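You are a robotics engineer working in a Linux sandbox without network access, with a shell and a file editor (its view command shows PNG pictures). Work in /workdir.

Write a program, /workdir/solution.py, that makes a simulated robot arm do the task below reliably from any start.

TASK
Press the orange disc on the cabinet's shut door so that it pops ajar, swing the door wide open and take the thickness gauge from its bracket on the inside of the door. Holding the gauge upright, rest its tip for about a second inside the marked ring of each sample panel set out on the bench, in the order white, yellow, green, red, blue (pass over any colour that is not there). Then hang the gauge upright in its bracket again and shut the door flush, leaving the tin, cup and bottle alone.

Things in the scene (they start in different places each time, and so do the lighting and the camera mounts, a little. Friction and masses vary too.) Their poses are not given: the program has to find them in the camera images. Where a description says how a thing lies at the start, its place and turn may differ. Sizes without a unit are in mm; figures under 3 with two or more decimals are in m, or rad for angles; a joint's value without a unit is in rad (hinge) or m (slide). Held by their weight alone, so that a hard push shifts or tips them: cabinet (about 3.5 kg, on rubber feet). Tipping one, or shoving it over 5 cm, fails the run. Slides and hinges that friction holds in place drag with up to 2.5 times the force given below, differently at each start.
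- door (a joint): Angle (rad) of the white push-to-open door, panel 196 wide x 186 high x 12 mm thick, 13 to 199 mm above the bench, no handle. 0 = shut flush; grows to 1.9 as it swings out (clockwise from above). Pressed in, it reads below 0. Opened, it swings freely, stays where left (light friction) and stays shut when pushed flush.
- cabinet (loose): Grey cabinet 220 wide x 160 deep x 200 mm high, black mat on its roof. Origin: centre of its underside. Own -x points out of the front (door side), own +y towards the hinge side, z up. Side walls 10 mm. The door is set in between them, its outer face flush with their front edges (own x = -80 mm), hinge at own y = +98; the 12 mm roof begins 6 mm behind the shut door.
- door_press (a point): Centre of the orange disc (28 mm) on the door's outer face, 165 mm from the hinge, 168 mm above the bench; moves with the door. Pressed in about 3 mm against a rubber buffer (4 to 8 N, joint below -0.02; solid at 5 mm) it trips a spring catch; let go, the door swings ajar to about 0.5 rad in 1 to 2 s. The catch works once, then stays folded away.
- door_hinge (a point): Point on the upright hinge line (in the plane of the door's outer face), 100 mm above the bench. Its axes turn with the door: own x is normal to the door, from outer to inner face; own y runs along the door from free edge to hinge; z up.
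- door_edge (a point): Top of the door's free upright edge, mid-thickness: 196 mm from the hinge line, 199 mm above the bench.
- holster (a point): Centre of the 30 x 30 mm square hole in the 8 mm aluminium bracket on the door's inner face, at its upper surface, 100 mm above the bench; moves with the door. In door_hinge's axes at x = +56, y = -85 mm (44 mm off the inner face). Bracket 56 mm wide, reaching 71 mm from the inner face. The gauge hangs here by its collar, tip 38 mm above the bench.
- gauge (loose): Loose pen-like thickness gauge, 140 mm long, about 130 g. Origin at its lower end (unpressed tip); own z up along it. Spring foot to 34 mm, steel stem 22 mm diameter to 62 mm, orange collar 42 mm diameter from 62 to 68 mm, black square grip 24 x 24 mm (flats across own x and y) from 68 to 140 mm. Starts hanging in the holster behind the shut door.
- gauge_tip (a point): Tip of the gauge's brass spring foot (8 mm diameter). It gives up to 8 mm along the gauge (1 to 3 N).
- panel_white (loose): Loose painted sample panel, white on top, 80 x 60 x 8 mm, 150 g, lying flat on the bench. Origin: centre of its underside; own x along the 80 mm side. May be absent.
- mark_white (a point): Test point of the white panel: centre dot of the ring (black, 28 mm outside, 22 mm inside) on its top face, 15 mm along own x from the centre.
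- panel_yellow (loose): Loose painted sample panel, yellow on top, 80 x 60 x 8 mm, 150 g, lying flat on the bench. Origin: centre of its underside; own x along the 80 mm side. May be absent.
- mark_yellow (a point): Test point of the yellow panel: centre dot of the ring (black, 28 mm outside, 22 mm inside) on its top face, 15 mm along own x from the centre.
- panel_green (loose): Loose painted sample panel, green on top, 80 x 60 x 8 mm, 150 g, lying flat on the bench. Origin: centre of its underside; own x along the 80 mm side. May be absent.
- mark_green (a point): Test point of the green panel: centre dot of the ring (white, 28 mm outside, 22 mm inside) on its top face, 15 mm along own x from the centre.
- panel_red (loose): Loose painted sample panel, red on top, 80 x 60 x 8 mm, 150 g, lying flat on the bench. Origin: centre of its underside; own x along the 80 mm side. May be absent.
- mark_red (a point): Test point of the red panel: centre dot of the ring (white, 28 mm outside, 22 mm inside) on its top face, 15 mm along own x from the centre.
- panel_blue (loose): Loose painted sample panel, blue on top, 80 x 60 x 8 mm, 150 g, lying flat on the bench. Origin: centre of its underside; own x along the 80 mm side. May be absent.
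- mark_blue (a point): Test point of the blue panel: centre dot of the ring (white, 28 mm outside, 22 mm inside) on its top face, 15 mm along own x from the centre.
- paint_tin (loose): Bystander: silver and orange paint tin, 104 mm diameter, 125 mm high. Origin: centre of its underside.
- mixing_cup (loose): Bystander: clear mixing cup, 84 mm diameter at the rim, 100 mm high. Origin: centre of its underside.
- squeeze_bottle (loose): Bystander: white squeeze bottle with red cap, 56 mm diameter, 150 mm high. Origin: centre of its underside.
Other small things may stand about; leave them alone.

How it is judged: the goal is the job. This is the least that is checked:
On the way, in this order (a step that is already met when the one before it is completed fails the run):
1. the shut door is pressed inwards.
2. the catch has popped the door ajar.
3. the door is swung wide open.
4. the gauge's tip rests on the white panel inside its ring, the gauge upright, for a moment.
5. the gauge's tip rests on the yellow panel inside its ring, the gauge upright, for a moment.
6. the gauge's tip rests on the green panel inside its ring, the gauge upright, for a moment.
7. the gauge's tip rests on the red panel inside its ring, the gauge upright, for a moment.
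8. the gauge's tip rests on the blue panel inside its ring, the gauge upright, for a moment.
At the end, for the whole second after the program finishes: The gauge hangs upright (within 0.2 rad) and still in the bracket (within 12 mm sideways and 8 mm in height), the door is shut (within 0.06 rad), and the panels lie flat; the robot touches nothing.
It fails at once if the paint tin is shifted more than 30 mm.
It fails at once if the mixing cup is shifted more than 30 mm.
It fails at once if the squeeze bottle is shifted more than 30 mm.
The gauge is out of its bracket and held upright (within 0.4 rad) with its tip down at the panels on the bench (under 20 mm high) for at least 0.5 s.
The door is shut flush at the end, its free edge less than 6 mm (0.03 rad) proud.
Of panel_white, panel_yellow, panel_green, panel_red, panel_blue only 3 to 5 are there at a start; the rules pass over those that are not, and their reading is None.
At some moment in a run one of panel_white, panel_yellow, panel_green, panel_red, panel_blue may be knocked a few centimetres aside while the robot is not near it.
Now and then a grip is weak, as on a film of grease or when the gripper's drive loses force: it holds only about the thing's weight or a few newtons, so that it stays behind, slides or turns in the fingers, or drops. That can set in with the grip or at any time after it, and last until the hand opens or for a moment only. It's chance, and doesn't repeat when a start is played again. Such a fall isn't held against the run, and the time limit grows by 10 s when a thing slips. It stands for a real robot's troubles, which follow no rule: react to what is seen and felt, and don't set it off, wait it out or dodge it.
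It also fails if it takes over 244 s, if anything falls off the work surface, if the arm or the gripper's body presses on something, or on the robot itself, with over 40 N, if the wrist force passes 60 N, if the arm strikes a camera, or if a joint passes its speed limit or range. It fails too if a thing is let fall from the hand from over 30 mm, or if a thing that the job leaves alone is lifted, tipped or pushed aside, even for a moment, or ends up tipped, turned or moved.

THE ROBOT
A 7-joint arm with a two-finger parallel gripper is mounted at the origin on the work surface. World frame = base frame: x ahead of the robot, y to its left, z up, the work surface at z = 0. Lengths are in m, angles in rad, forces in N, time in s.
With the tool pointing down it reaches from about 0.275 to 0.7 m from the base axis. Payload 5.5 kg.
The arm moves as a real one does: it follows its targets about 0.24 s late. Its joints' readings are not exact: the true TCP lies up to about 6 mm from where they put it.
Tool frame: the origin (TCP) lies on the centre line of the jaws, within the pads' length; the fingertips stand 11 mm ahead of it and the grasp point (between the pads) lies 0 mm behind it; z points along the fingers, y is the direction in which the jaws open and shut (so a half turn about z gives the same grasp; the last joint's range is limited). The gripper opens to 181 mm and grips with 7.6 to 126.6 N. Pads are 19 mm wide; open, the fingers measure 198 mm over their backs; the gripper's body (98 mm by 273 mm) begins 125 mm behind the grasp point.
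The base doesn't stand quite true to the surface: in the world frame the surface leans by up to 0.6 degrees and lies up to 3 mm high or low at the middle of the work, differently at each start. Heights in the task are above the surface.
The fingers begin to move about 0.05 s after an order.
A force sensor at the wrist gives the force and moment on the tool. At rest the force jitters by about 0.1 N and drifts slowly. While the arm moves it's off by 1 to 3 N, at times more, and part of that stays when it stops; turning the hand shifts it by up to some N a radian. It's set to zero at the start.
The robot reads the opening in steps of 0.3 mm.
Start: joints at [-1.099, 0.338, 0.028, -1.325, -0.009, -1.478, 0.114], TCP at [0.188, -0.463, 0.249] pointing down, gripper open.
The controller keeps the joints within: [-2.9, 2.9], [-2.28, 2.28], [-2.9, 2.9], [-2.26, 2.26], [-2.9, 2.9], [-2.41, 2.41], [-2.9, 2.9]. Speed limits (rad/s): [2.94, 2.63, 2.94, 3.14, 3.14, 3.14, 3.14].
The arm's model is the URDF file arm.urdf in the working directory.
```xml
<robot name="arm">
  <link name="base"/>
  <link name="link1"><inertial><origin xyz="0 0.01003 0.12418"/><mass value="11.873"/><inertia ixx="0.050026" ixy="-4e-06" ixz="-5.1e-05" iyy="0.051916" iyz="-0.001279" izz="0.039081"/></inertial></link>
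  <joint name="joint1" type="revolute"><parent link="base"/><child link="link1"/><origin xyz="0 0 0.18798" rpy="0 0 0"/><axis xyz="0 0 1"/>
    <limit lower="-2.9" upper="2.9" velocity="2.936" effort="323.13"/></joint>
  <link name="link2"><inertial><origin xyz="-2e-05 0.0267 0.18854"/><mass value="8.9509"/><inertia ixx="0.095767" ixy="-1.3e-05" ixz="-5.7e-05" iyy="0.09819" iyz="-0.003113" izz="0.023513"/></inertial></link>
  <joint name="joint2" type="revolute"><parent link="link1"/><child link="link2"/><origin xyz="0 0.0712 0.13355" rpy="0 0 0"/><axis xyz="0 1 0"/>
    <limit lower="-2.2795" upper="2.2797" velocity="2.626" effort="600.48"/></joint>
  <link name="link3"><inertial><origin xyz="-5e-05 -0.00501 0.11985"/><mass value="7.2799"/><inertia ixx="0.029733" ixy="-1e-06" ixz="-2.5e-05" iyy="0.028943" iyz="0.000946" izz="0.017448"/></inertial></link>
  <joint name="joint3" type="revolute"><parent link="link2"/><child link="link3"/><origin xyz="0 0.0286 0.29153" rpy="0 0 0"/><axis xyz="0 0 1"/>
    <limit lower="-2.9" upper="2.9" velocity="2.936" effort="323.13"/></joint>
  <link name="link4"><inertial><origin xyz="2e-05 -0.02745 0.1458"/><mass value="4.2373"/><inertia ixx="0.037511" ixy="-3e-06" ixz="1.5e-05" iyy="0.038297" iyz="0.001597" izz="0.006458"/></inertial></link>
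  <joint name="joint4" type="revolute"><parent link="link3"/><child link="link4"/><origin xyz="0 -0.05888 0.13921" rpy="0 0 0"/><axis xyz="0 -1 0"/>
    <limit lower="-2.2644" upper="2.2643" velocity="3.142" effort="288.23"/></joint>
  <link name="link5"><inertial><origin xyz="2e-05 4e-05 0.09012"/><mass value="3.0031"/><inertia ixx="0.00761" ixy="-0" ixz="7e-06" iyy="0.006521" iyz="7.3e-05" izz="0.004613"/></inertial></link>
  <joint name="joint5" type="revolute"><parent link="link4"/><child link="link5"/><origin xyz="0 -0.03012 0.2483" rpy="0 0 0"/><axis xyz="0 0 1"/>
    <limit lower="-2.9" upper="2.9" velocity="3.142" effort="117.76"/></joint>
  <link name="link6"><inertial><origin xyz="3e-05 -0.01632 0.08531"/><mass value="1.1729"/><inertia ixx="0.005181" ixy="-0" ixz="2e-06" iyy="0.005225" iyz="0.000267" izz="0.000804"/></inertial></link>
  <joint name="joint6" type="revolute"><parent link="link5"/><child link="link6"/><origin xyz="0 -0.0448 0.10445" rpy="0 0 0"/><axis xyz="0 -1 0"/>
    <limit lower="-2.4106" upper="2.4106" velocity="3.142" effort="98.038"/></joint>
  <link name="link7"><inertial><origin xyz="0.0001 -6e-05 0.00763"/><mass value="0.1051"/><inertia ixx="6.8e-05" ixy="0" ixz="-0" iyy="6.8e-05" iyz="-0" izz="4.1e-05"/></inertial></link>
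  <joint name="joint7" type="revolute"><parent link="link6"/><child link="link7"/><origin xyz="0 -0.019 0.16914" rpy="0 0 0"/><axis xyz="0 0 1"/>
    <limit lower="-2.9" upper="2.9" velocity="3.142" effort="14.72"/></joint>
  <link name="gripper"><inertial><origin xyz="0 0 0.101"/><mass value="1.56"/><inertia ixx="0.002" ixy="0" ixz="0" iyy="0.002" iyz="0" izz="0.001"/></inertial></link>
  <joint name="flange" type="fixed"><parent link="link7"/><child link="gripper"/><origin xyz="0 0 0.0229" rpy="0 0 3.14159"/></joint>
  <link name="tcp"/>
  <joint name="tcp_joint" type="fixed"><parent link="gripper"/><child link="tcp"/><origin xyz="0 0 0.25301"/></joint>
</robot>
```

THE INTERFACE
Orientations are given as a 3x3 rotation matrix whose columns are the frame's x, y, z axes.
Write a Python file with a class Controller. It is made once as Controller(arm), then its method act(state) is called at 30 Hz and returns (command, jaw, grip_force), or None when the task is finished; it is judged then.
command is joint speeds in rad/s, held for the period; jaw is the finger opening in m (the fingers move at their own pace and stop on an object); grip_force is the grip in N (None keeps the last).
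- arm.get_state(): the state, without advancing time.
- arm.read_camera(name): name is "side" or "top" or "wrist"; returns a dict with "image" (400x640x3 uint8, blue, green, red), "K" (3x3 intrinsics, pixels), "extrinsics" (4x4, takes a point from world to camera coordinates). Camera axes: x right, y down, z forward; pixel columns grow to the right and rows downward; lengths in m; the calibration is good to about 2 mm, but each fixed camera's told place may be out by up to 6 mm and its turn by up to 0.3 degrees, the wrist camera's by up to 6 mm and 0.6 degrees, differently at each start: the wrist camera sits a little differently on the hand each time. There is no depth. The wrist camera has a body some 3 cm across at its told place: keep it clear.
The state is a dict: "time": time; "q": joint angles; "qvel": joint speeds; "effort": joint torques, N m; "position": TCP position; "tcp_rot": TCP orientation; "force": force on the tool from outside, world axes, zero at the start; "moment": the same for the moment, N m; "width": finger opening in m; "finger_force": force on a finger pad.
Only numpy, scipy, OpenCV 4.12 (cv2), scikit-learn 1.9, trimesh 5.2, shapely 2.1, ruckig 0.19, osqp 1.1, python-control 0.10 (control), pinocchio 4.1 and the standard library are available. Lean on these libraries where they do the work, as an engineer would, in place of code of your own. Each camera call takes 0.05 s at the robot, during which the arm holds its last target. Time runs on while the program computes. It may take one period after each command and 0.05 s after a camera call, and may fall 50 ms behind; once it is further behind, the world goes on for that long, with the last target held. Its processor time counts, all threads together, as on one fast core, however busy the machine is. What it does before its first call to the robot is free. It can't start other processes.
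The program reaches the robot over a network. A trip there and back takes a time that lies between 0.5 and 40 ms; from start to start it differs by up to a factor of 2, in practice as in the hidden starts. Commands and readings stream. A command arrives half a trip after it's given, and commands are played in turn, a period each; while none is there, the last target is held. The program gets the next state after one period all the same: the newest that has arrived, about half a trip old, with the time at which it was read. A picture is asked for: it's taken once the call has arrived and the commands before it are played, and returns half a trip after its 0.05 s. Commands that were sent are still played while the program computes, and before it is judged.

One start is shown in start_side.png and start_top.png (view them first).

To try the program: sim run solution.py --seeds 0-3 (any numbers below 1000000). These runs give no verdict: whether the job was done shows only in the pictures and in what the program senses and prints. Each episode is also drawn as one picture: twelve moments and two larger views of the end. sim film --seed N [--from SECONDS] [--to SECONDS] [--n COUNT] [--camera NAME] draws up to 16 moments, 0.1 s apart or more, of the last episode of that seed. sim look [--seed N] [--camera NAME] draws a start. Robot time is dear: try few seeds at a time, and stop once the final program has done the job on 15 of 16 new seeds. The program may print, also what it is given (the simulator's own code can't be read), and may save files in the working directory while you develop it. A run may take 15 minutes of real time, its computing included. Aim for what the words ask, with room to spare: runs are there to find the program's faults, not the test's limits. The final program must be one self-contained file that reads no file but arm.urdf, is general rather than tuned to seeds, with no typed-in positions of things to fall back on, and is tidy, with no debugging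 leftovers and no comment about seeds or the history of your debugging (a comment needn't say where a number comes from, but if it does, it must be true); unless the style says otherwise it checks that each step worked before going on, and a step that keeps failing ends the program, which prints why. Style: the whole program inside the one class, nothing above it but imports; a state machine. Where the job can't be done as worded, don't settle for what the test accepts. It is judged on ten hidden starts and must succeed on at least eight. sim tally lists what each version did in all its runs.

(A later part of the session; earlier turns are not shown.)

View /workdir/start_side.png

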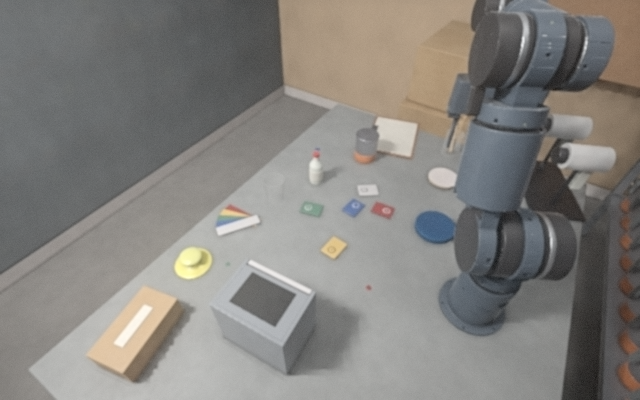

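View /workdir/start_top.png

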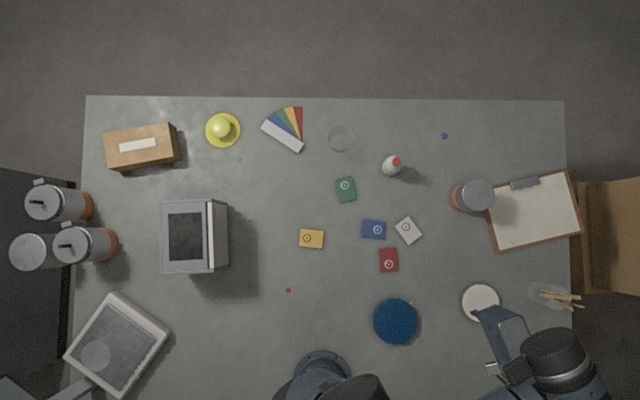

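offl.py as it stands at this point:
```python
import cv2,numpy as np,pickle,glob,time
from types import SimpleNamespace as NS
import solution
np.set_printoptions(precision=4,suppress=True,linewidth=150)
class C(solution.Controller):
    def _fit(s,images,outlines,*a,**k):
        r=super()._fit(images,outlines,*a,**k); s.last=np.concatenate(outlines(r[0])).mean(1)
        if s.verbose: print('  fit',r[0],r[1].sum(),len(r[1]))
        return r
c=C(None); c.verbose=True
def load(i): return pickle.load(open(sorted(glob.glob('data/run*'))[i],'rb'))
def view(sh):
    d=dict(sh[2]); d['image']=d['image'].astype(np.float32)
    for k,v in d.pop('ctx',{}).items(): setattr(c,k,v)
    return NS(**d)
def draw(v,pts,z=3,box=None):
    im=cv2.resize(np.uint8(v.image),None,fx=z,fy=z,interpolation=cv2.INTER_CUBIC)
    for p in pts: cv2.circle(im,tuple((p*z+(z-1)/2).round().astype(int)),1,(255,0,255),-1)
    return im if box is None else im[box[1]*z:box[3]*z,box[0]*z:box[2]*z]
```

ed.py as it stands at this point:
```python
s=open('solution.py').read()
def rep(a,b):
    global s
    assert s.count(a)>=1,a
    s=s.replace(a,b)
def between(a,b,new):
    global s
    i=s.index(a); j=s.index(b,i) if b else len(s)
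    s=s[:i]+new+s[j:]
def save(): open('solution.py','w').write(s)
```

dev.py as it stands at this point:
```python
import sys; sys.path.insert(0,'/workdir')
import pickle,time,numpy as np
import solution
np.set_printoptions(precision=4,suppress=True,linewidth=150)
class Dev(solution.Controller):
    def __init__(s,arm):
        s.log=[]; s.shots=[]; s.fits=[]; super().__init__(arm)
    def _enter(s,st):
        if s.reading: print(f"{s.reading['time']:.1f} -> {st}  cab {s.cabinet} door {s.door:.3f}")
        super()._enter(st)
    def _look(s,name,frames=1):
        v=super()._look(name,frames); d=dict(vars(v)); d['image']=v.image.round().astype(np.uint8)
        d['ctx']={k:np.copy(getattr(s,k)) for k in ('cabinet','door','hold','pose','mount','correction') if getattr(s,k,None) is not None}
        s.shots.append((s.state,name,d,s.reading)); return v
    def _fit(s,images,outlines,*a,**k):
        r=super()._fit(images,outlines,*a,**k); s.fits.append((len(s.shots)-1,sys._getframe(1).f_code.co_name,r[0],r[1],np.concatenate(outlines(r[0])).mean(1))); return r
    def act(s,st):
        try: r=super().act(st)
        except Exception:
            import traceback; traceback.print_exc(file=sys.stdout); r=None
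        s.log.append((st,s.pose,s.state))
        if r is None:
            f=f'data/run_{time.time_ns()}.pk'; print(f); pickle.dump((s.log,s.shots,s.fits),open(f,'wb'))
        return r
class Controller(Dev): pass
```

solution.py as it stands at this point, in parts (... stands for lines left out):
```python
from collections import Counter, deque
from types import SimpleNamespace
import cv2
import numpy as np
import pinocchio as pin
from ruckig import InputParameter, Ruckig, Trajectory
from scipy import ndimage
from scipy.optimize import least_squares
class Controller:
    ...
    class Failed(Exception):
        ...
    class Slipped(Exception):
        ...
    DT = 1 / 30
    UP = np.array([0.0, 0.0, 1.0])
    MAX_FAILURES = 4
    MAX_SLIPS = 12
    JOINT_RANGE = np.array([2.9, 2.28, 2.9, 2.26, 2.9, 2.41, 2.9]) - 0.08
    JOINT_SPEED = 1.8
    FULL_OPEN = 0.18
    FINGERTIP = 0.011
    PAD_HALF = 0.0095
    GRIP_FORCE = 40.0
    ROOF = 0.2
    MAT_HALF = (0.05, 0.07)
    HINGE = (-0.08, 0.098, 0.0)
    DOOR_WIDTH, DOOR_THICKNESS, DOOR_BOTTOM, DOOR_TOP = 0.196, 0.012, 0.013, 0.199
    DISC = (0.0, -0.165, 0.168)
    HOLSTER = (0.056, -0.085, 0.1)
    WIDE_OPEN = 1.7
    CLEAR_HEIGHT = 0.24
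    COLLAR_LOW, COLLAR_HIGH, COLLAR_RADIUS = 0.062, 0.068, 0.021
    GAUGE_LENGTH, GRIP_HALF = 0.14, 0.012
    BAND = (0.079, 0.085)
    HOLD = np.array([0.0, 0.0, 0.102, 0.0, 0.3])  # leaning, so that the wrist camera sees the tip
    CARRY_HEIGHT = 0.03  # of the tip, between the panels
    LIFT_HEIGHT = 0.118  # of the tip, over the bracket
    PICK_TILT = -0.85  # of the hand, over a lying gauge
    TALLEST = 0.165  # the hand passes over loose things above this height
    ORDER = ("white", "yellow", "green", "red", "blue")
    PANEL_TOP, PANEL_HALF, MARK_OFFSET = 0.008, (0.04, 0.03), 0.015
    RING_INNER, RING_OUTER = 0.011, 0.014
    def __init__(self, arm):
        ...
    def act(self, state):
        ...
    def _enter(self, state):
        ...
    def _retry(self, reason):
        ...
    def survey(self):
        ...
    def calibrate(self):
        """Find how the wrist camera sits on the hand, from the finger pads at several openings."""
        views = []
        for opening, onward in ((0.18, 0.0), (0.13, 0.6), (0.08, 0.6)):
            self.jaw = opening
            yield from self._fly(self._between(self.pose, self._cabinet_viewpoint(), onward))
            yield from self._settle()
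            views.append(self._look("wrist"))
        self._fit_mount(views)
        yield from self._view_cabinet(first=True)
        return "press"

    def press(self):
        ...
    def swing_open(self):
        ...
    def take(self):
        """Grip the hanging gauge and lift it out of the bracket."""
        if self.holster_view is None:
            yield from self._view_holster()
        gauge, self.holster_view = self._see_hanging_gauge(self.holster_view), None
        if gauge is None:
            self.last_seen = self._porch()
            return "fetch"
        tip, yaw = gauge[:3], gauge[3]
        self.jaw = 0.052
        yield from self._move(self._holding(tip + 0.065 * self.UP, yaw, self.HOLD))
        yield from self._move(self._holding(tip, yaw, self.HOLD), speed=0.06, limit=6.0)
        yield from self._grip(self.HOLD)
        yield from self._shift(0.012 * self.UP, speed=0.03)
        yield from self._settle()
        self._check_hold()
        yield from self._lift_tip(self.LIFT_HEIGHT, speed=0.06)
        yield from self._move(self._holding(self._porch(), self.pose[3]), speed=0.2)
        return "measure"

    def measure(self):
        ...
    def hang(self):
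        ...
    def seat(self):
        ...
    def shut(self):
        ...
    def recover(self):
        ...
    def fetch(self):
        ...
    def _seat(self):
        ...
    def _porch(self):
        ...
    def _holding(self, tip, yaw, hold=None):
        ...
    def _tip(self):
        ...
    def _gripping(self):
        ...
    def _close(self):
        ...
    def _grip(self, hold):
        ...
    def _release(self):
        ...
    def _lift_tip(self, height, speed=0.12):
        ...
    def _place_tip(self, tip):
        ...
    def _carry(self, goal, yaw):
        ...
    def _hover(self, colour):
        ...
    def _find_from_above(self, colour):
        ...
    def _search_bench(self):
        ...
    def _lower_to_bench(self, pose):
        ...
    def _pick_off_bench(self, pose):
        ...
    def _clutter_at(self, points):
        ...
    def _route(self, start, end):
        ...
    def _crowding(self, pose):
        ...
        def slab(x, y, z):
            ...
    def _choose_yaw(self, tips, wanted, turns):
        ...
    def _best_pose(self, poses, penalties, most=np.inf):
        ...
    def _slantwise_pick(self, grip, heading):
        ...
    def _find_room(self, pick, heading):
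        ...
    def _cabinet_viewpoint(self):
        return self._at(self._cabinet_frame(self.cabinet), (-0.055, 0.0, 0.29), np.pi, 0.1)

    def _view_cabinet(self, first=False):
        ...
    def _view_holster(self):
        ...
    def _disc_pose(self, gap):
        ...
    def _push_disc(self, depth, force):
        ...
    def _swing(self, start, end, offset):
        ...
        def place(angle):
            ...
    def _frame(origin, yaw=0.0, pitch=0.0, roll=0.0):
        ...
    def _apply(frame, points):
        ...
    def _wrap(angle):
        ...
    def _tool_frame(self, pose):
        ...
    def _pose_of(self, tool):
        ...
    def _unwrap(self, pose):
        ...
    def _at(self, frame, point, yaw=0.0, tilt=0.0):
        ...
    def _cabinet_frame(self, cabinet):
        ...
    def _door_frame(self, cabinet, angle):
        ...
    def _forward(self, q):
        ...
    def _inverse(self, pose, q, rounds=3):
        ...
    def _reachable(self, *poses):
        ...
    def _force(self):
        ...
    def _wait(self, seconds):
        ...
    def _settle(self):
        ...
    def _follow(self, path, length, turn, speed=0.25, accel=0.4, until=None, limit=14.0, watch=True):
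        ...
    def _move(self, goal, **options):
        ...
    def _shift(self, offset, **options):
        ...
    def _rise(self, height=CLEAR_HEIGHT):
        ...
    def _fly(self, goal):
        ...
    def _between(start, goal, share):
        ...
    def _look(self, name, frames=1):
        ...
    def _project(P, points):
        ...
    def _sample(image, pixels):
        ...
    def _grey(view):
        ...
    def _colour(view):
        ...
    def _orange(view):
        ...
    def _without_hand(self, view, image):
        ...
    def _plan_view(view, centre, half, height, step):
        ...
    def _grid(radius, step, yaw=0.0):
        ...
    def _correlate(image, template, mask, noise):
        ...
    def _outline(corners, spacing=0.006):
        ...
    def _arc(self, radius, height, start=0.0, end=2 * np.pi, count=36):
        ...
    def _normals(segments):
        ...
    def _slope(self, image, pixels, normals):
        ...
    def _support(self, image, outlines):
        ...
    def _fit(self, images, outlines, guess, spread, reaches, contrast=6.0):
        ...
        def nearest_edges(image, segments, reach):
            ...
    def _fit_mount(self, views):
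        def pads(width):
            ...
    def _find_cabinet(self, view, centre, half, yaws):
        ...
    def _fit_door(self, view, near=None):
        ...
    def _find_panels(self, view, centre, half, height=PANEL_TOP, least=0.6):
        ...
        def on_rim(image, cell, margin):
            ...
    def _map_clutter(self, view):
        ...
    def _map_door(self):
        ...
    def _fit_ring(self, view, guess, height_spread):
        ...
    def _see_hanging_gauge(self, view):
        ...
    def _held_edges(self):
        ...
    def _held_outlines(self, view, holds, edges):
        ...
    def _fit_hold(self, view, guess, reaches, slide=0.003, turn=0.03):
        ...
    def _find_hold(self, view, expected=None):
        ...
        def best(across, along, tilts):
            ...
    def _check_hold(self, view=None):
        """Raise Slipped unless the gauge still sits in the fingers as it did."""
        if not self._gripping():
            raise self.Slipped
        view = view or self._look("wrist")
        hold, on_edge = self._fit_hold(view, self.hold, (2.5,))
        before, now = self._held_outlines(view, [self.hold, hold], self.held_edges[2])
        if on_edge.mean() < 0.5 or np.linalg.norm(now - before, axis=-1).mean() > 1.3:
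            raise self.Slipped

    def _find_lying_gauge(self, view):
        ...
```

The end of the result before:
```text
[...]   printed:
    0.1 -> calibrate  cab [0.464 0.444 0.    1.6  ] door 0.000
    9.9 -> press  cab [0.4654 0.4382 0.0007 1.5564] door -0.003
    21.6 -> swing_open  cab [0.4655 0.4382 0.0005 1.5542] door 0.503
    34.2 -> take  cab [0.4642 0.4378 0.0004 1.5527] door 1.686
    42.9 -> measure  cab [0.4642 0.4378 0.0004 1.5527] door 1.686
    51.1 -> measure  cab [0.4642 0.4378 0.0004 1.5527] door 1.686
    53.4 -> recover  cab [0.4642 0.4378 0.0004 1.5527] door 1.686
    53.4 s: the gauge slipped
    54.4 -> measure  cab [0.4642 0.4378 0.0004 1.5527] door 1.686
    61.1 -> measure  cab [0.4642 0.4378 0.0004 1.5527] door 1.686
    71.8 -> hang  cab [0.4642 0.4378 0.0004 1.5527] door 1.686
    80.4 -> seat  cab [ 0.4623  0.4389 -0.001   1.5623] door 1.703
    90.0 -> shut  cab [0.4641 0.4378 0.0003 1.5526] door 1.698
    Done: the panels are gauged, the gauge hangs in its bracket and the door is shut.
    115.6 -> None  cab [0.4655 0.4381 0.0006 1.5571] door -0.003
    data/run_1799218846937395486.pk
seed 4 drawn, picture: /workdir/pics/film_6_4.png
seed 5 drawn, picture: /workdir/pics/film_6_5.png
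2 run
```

```bash
cd /workdir; cat > rev.py <<'E'
from offl import *
import sys
log,shots,fits=pickle.load(open(sys.argv[1],'rb'))
t0,t1=(float(a) for a in sys.argv[2:4]) if len(sys.argv)>2 else (0,999)
T=np.array([l[0]['time'] for l in log])
for f in fits:
    sh=shots[f[0]]; t=sh[3]['time']
    if t0<=t<=t1:
        extra=''
        if f[1]=='_fit_ring':
            view(sh); c.reading=sh[3]; extra=f'tip-ring {((c._tip()-f[2])*1e3).round(1)} Fz {sh[3]["force"][2]:.1f}'
        print(f[0],round(t,1),sh[0],f[1],f[2],f[3].sum(),len(f[3]),extra)
E
python rev.py data/run_1799218846937395486.pk 33 91; python rev.py data/run_1799218884115655051.pk | grep -v fit_hold
```

View /workdir/pics/film_6_5.png

```text
6 34.2 swing_open _fit_door [0.4641 0.4372 0.0014 1.5563] 54 82 
6 34.2 swing_open _fit_door [0.4642 0.4378 0.0004 1.5527 1.686 ] 158 275 
6 34.2 swing_open _see_hanging_gauge [ 0.4086  0.2675  0.0384 -0.1333] 36 36 
7 38.0 take _fit_hold [0.001  0.0004 0.102  0.     0.3003] 33 43 
8 38.6 take _fit_hold [0.0016 0.0004 0.1037 0.     0.2985] 34 43 
9 39.4 take _fit_hold [0.0021 0.0005 0.1043 0.     0.3002] 33 43 
10 39.9 take _fit_hold [0.0003 0.0006 0.1012 0.     0.282 ] 27 43 
11 40.4 take _fit_hold [ 0.0028 -0.0002  0.105   0.      0.2962] 35 43 
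12 40.9 take _fit_hold [ 0.001  -0.0003  0.1022  0.      0.2851] 36 43 
13 41.6 take _fit_hold [ 0.0014 -0.0001  0.1029  0.      0.2896] 33 43 
14 42.1 take _fit_hold [ 0.0012 -0.0002  0.1027  0.      0.2896] 32 43 
15 42.6 take _fit_hold [0.0017 0.0002 0.1035 0.     0.2921] 32 43 
16 43.2 measure _fit_hold [ 0.0025 -0.0004  0.1047  0.      0.2966] 34 43 
17 43.7 measure _fit_hold [ 0.0029 -0.0003  0.1053  0.      0.2995] 39 43 
18 44.2 measure _fit_hold [ 0.0031 -0.0003  0.1056  0.      0.3007] 40 43 
19 44.7 measure _fit_hold [ 0.0032 -0.0002  0.1056  0.      0.3021] 40 43 
20 45.2 measure _fit_hold [ 0.0031 -0.0002  0.1056  0.      0.3013] 39 43 
21 45.6 measure _fit_hold [ 0.0034 -0.0003  0.1058  0.      0.3034] 38 43 
22 46.3 measure _fit_hold [ 0.0017 -0.0003  0.1034  0.      0.2913] 35 43 
22 46.3 measure _fit_ring [ 0.485  -0.1381  0.0034] 61 72 tip-ring [ 3.7  4.4 35.3] Fz -0.9
23 50.2 measure _fit_hold [ 0.0028 -0.0001  0.1051  0.      0.3   ] 40 43 
23 50.2 measure _fit_ring [ 0.4849 -0.138   0.0034] 43 72 tip-ring [ 0.4 -0.8 -1.5] Fz 1.1
24 51.1 measure _fit_hold [ 0.0026 -0.0002  0.1047  0.      0.2985] 41 43 
25 51.6 measure _fit_hold [ 0.0039 -0.0002  0.1065  0.      0.3101] 40 43 
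26 52.4 measure _fit_hold [ 0.0035 -0.0002  0.1059  0.      0.3045] 41 43 
27 52.9 measure _fit_hold [ 0.003  -0.0003  0.1051  0.      0.3042] 38 43 
28 53.4 measure _fit_hold [ 0.002  -0.0004  0.1031  0.      0.3048] 37 43 
29 54.4 recover _fit_hold [ 0.0009 -0.0004  0.1011  0.      0.3033] 35 43 
30 55.1 measure _fit_hold [ 0.0005 -0.0004  0.1006  0.      0.3014] 36 43 
31 55.6 measure _fit_hold [ 0.0008 -0.0003  0.1009  0.      0.3045] 36 43 
32 56.3 measure _fit_hold [ 0.0012 -0.0002  0.1016  0.      0.3089] 33 43 
32 56.3 measure _fit_ring [ 0.5994 -0.0128  0.0048] 66 72 tip-ring [ 1.1  4.7 29. ] Fz -1.1
33 60.1 measure _fit_hold [-0.0009 -0.0002  0.0983  0.      0.2944] 32 43 
33 60.1 measure _fit_ring [ 0.5994 -0.0128  0.0048] 42 72 tip-ring [ 0.5 -0.2 -1. ] Fz 1.2
34 61.1 measure _fit_hold [-0.001  -0.0002  0.0981 -0.      0.2932] 33 43 
35 61.6 measure _fit_hold [-0.0009 -0.0002  0.0983  0.      0.295 ] 32 43 
36 62.4 measure _fit_hold [ 0.0002 -0.0003  0.1     0.      0.3018] 34 43 
37 62.9 measure _fit_hold [ 0.0005 -0.0002  0.1006  0.      0.3049] 36 43 
38 63.4 measure _fit_hold [ 0.0008 -0.0001  0.1012  0.      0.303 ] 35 43 
39 63.8 measure _fit_hold [ 0.0013 -0.0002  0.1025  0.      0.2997] 37 43 
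40 64.7 measure _fit_hold [ 0.0019 -0.0002  0.1035  0.      0.3003] 36 43 
40 64.7 measure _fit_ring [ 0.6804 -0.2538  0.0045] 72 72 tip-ring [-16.1  41.6  31.1] Fz -0.4
41 65.2 measure _fit_hold [ 0.0018 -0.0003  0.1034  0.      0.3013] 35 43 
42 65.7 measure _fit_hold [ 0.0019 -0.0002  0.1035  0.      0.299 ] 34 43 
43 66.5 measure _fit_hold [ 0.0018 -0.0001  0.1032  0.      0.3007] 35 43 
43 66.5 measure _fit_ring [ 0.6803 -0.2543  0.0048] 60 72 tip-ring [ 0.3 -0.  30.5] Fz -0.8
44 70.8 measure _fit_hold [ 0.0006 -0.0001  0.102   0.      0.2768] 32 43 
44 70.8 measure _fit_ring [ 0.6802 -0.2542  0.0049] 41 72 tip-ring [ 0.6 -0.3 -3.6] Fz 0.9
45 71.8 measure _fit_hold [ 0.0005 -0.0001  0.1018  0.      0.2766] 32 43 
46 72.3 hang _fit_hold [ 0.0009 -0.      0.1023  0.      0.2849] 31 43 
47 72.8 hang _fit_hold [ 0.0019 -0.0001  0.1032  0.      0.3016] 38 43 
48 73.2 hang _fit_hold [ 0.0017 -0.0001  0.1032  0.      0.297 ] 37 43 
49 73.7 hang _fit_hold [ 0.0016 -0.0002  0.1029  0.      0.2992] 33 43 
50 74.2 hang _fit_hold [ 0.0018 -0.0002  0.1031  0.      0.3017] 35 43 
51 74.7 hang _fit_hold [ 0.0003 -0.0002  0.1003  0.      0.3023] 34 43 
52 75.2 hang _fit_hold [ 0.0001 -0.0003  0.0999 -0.      0.3013] 37 43 
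53 75.7 hang _fit_hold [ 0.0013 -0.0005  0.1017  0.      0.304 ] 37 43 
54 76.2 hang _fit_hold [ 0.002  -0.0003  0.1033 -0.      0.3024] 34 43 
55 76.6 hang _fit_hold [ 0.0016 -0.0004  0.1028  0.      0.2997] 36 43 
56 77.3 hang _fit_hold [ 0.0014 -0.0004  0.1024  0.      0.3009] 36 43 
57 77.8 hang _fit_hold [ 0.0015 -0.0004  0.1025  0.      0.3011] 35 43 
58 78.6 hang _fit_hold [ 0.0013 -0.0004  0.1021  0.      0.3037] 35 43 
59 79.1 hang _fit_hold [ 0.0022 -0.0001  0.1036  0.      0.3039] 30 43 
60 79.6 hang _fit_hold [ 0.0013 -0.0005  0.102   0.      0.3081] 31 43 
61 80.4 hang _fit_hold [ 0.0014 -0.0004  0.1021  0.      0.3081] 35 43 
61 80.4 hang _fit_door [0.4638 0.4373 0.0015 1.5601] 44 82 
61 80.4 hang _fit_door [ 0.4623  0.4389 -0.001   1.5623  1.7033] 141 275 
62 81.8 seat _fit_hold [ 0.0015 -0.0003  0.1023  0.      0.3076] 34 43 
63 82.2 seat _fit_hold [ 0.0018 -0.0004  0.1028  0.      0.3108] 32 43 
64 82.7 seat _fit_hold [ 0.0018 -0.0005  0.103  -0.      0.3027] 33 43 
65 83.2 seat _fit_hold [ 0.0022 -0.0005  0.1032  0.      0.313 ] 36 43 
66 83.7 seat _fit_hold [ 0.0023 -0.0005  0.1038  0.      0.3058] 34 43 
67 84.2 seat _fit_hold [ 0.0017 -0.0006  0.1034  0.      0.2859] 27 43 
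68 84.7 seat _fit_hold [ 0.0005 -0.      0.1016  0.      0.2812] 24 43 
69 90.0 seat _fit_door [0.4641 0.4372 0.0012 1.5575] 52 82 
69 90.0 seat _fit_door [0.4641 0.4378 0.0003 1.5526 1.6981] 159 275 
69 90.0 seat _see_hanging_gauge [ 0.4072  0.2672  0.0383 -0.1455] 34 36 
3 7.4 calibrate _fit_mount [-0.0004 -0.0018  0.0026 -0.0062  0.0004 -0.0022] 220 222 
4 9.5 calibrate _fit_door [0.5075 0.4248 0.0008 1.4764] 62 82 
4 9.5 calibrate _fit_door [0.5074 0.4247 0.001  1.4761 0.0007] 165 193 
5 20.7 press _fit_door [0.5074 0.4248 0.001  1.4765] 56 82 
5 20.7 press _fit_door [0.5074 0.4246 0.0013 1.4767 0.508 ] 163 193 
6 33.5 swing_open _fit_door [0.5061 0.424  0.0016 1.4733] 54 82 
6 33.5 swing_open _fit_door [0.506  0.4241 0.0012 1.4758 1.6942] 164 275 
6 33.5 swing_open _see_hanging_gauge [ 0.4365  0.2588  0.0392 -0.2184] 36 36 
24 46.3 measure _fit_ring [ 0.5458 -0.2909  0.0099] 60 72 tip-ring [-1.6  4.8 29.9] Fz -1.2
25 50.4 measure _fit_ring [ 0.5459 -0.2908  0.0099] 43 72 tip-ring [ 0.1 -0.6 -3. ] Fz 0.6
32 54.7 measure _fit_ring [ 0.3989 -0.3836  0.0113] 59 72 tip-ring [-0.6  3.3 29. ] Fz -1.4
33 58.8 measure _fit_ring [ 0.3991 -0.3835  0.0113] 42 72 tip-ring [ 0.4 -0.3 -4.3] Fz 0.7
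40 63.2 measure _fit_ring [ 0.4365 -0.2075  0.0125] 58 72 tip-ring [-0.3  2.9 29.2] Fz -1.3
41 67.8 measure _fit_ring [ 0.4366 -0.2074  0.0125] 39 72 tip-ring [ 0.4 -0.1 -6.2] Fz 0.7
50 73.1 measure _fit_ring [0.5822 0.0477 0.0113] 60 72 tip-ring [-1.8  4.  31.9] Fz -1.2
51 77.6 measure _fit_ring [0.5823 0.0478 0.0113] 39 72 tip-ring [ 0.3  0.1 -6.4] Fz 0.8
58 81.6 measure _fit_ring [ 0.5624 -0.0547  0.012 ] 58 72 tip-ring [-2.   4.7 29.6] Fz -1.4
59 85.8 measure _fit_ring [ 0.5626 -0.0546  0.0121] 41 72 tip-ring [ 0.4  0.  -5.7] Fz 0.3
72 93.5 hang _fit_door [0.5062 0.4237 0.0022 1.4719] 44 82 
72 93.5 hang _fit_door [0.5062 0.4236 0.0022 1.4725 1.6963] 141 275 
80 103.6 seat _fit_door [0.5062 0.4238 0.0015 1.4734] 52 82 
80 103.6 seat _fit_door [0.5061 0.424  0.0011 1.4763 1.701 ] 172 275 
80 103.6 seat _see_hanging_gauge [ 0.4369  0.2578  0.0391 -0.2247] 36 36 
81 128.8 shut _fit_door [0.5074 0.4248 0.001  1.4763] 56 82 
81 128.8 shut _fit_door [0.5073 0.4247 0.0011 1.4761 0.0001] 164 193
```

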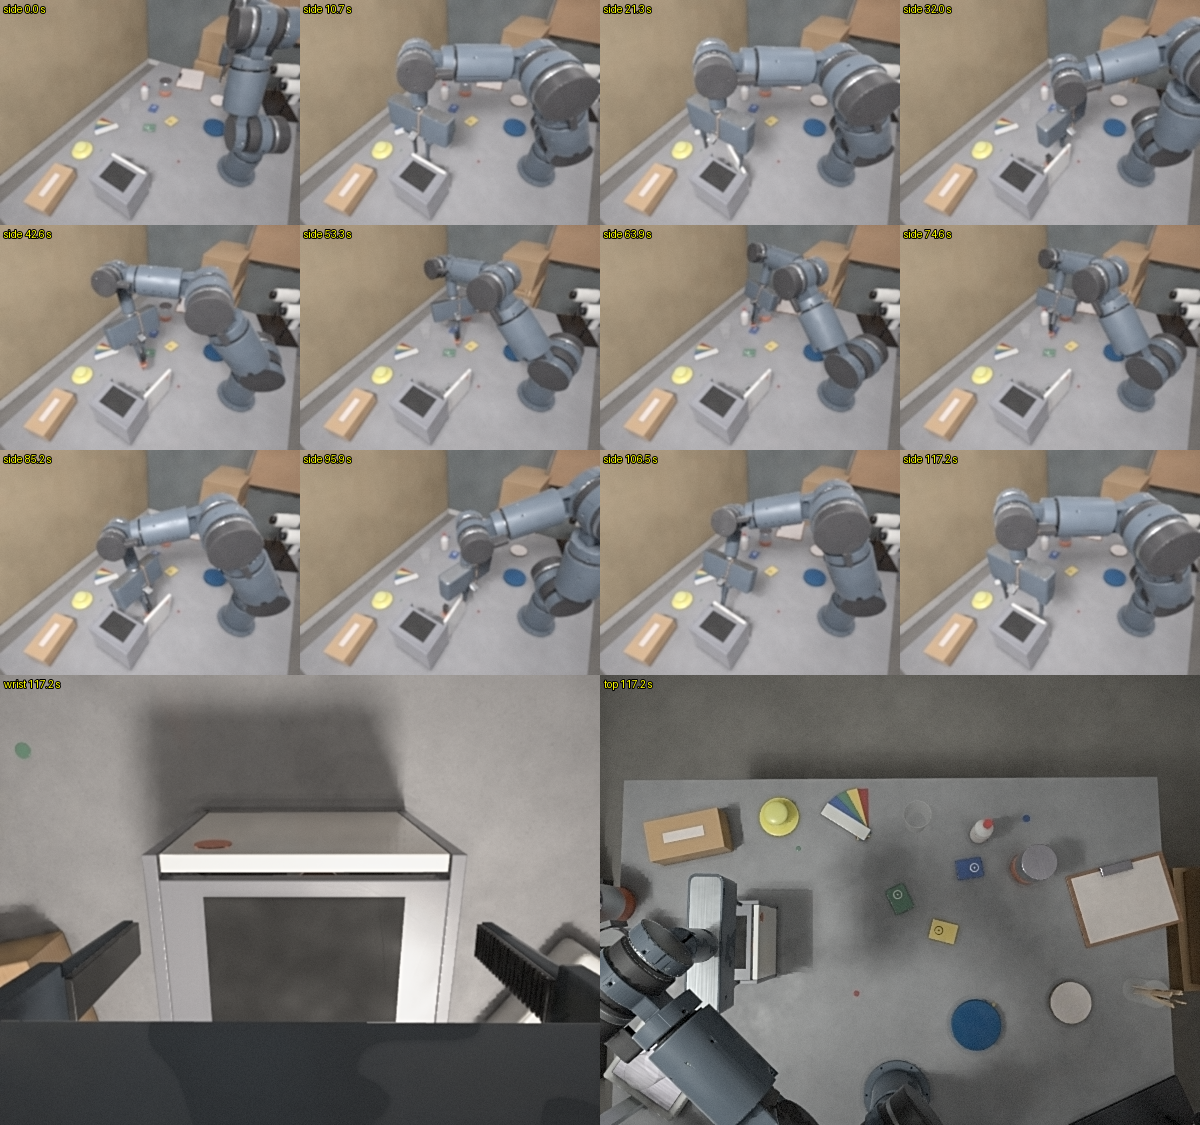

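```bash
cd /workdir; python - <<'E'
from ed import *
rep("self._fit_hold(view, self.hold, (2.5,))","self._fit_hold(view, self.hold, (3,))")
rep("axis=-1).mean() > 1.3:","axis=-1).mean() > 2.0:")
rep("on_edge.mean() < 0.5 or np","on_edge.mean() < 0.45 or np")
rep('''        yield from self._settle()
        self._check_hold()
        yield from self._lift_tip(self.LIFT_HEIGHT, speed=0.06)''','''        yield from self._settle()
        view = self._look("wrist", frames=2)
        self._check_hold(view)
        self.hold, _ = self._fit_hold(view, self.hold, (2, 1.5), slide=0.0005, turn=0.003)
        yield from self._lift_tip(self.LIFT_HEIGHT, speed=0.06)''')
rep("(-0.055, 0.0, 0.29), np.pi, 0.1)","(-0.045, 0.0, 0.3), np.pi, 0.1)")
save()
E
cat > drop.py <<'E'
import sys; sys.path.insert(0,'/workdir')
from dev import *
class Controller(Dev):
    PLAN=[('measure',1,1.9,.03,12),('measure',2,1.9,.03,12),('measure',3,1.9,.03,12)]
    def __init__(s,arm): s.plan=list(s.PLAN); s.left=0; s.n0=None; super().__init__(arm)
    def _enter(s,st):
        s.t0=s.reading['time'] if s.reading else 0; super()._enter(st)
        if s.hold is not None: print('      hold',s.hold)
    def act(s,st):
        r=super().act(st)
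        if r is None: return r
        if s.plan:
            state,k,dt,w,n=s.plan[0]
            if s.state==state and len(s.panels)-len(s.todo)>=k and st['time']-s.t0>dt and s.hold is not None:
                s.plan.pop(0); s.left=n; s.w=w; print(f'{st["time"]:.1f} INJECT',s._tip())
        if s.left: s.left-=1; return r[0],s.w,r[2]
        return r
    def _find_lying_gauge(s,v):
        r=super()._find_lying_gauge(v); print('   lying',len(s.shots)-1,r); return r
    def _pick_off_bench(s,p):
        print('   pick',round(s.reading['time'],1),p); yield from super()._pick_off_bench(p)
E
sim run drop.py --seeds 6
```

```text
seed 6: ran (86.31 s, 3.4 s of it while the program computed)
  peaks (forces smoothed over 0.04 s; joint_speed as a share of its limit): {'wrist_N': 35.29, 'joint_speed': 0.33}
  printed:
    0.1 -> calibrate  cab [0.492 0.32  0.    1.6  ] door 0.000
    9.0 -> press  cab [0.4953 0.3173 0.0021 1.5905] door -0.001
    20.8 -> swing_open  cab [0.4953 0.3174 0.0021 1.5904] door 0.506
    33.3 -> take  cab [0.4933 0.3174 0.0007 1.592 ] door 1.695
    41.9 -> measure  cab [0.4933 0.3174 0.0007 1.592 ] door 1.695
          hold [ 0.0017 -0.0001  0.1027  0.      0.2929]
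    52.4 -> measure  cab [0.4933 0.3174 0.0007 1.592 ] door 1.695
          hold [ 0.0017 -0.0001  0.1027  0.      0.2929]
    54.3 INJECT [ 0.5161 -0.1715  0.0369]
    54.5 -> recover  cab [0.4933 0.3174 0.0007 1.592 ] door 1.695
          hold [ 0.0017 -0.0001  0.1027  0.      0.2929]
    54.5 s: the gauge slipped
    56.1 -> fetch  cab [0.4933 0.3174 0.0007 1.592 ] door 1.695
       lying 31 (array([ 0.3774, -0.2816,  0.018 ]), np.float64(0.8))
       pick 59.3 [ 0.3774 -0.2816  0.018   0.8     0.3   ]
    70.2 s, fetch: the hand ran into something; trying again
    70.2 -> fetch  cab [0.4933 0.3174 0.0007 1.592 ] door 1.695
    70.5 s, fetch: the hand ran into something; trying again
    70.5 -> fetch  cab [0.4933 0.3174 0.0007 1.592 ] door 1.695
    70.7 s, fetch: the hand ran into something; trying again
    70.7 -> fetch  cab [0.4933 0.3174 0.0007 1.592 ] door 1.695
       lying 32 (array([ 0.3791, -0.282 ,  0.018 ]), np.float64(0.8))
       pick 75.4 [ 0.3791 -0.282   0.018   0.8     0.3   ]
    Giving up, 'fetch' keeps failing: the hand ran into something
    85.0 -> None  cab [0.4933 0.3174 0.0007 1.592 ] door 1.695
    data/run_1799219158780746158.pk
seed 6 drawn, picture: /workdir/pics/film_7_6.png
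1 run
```

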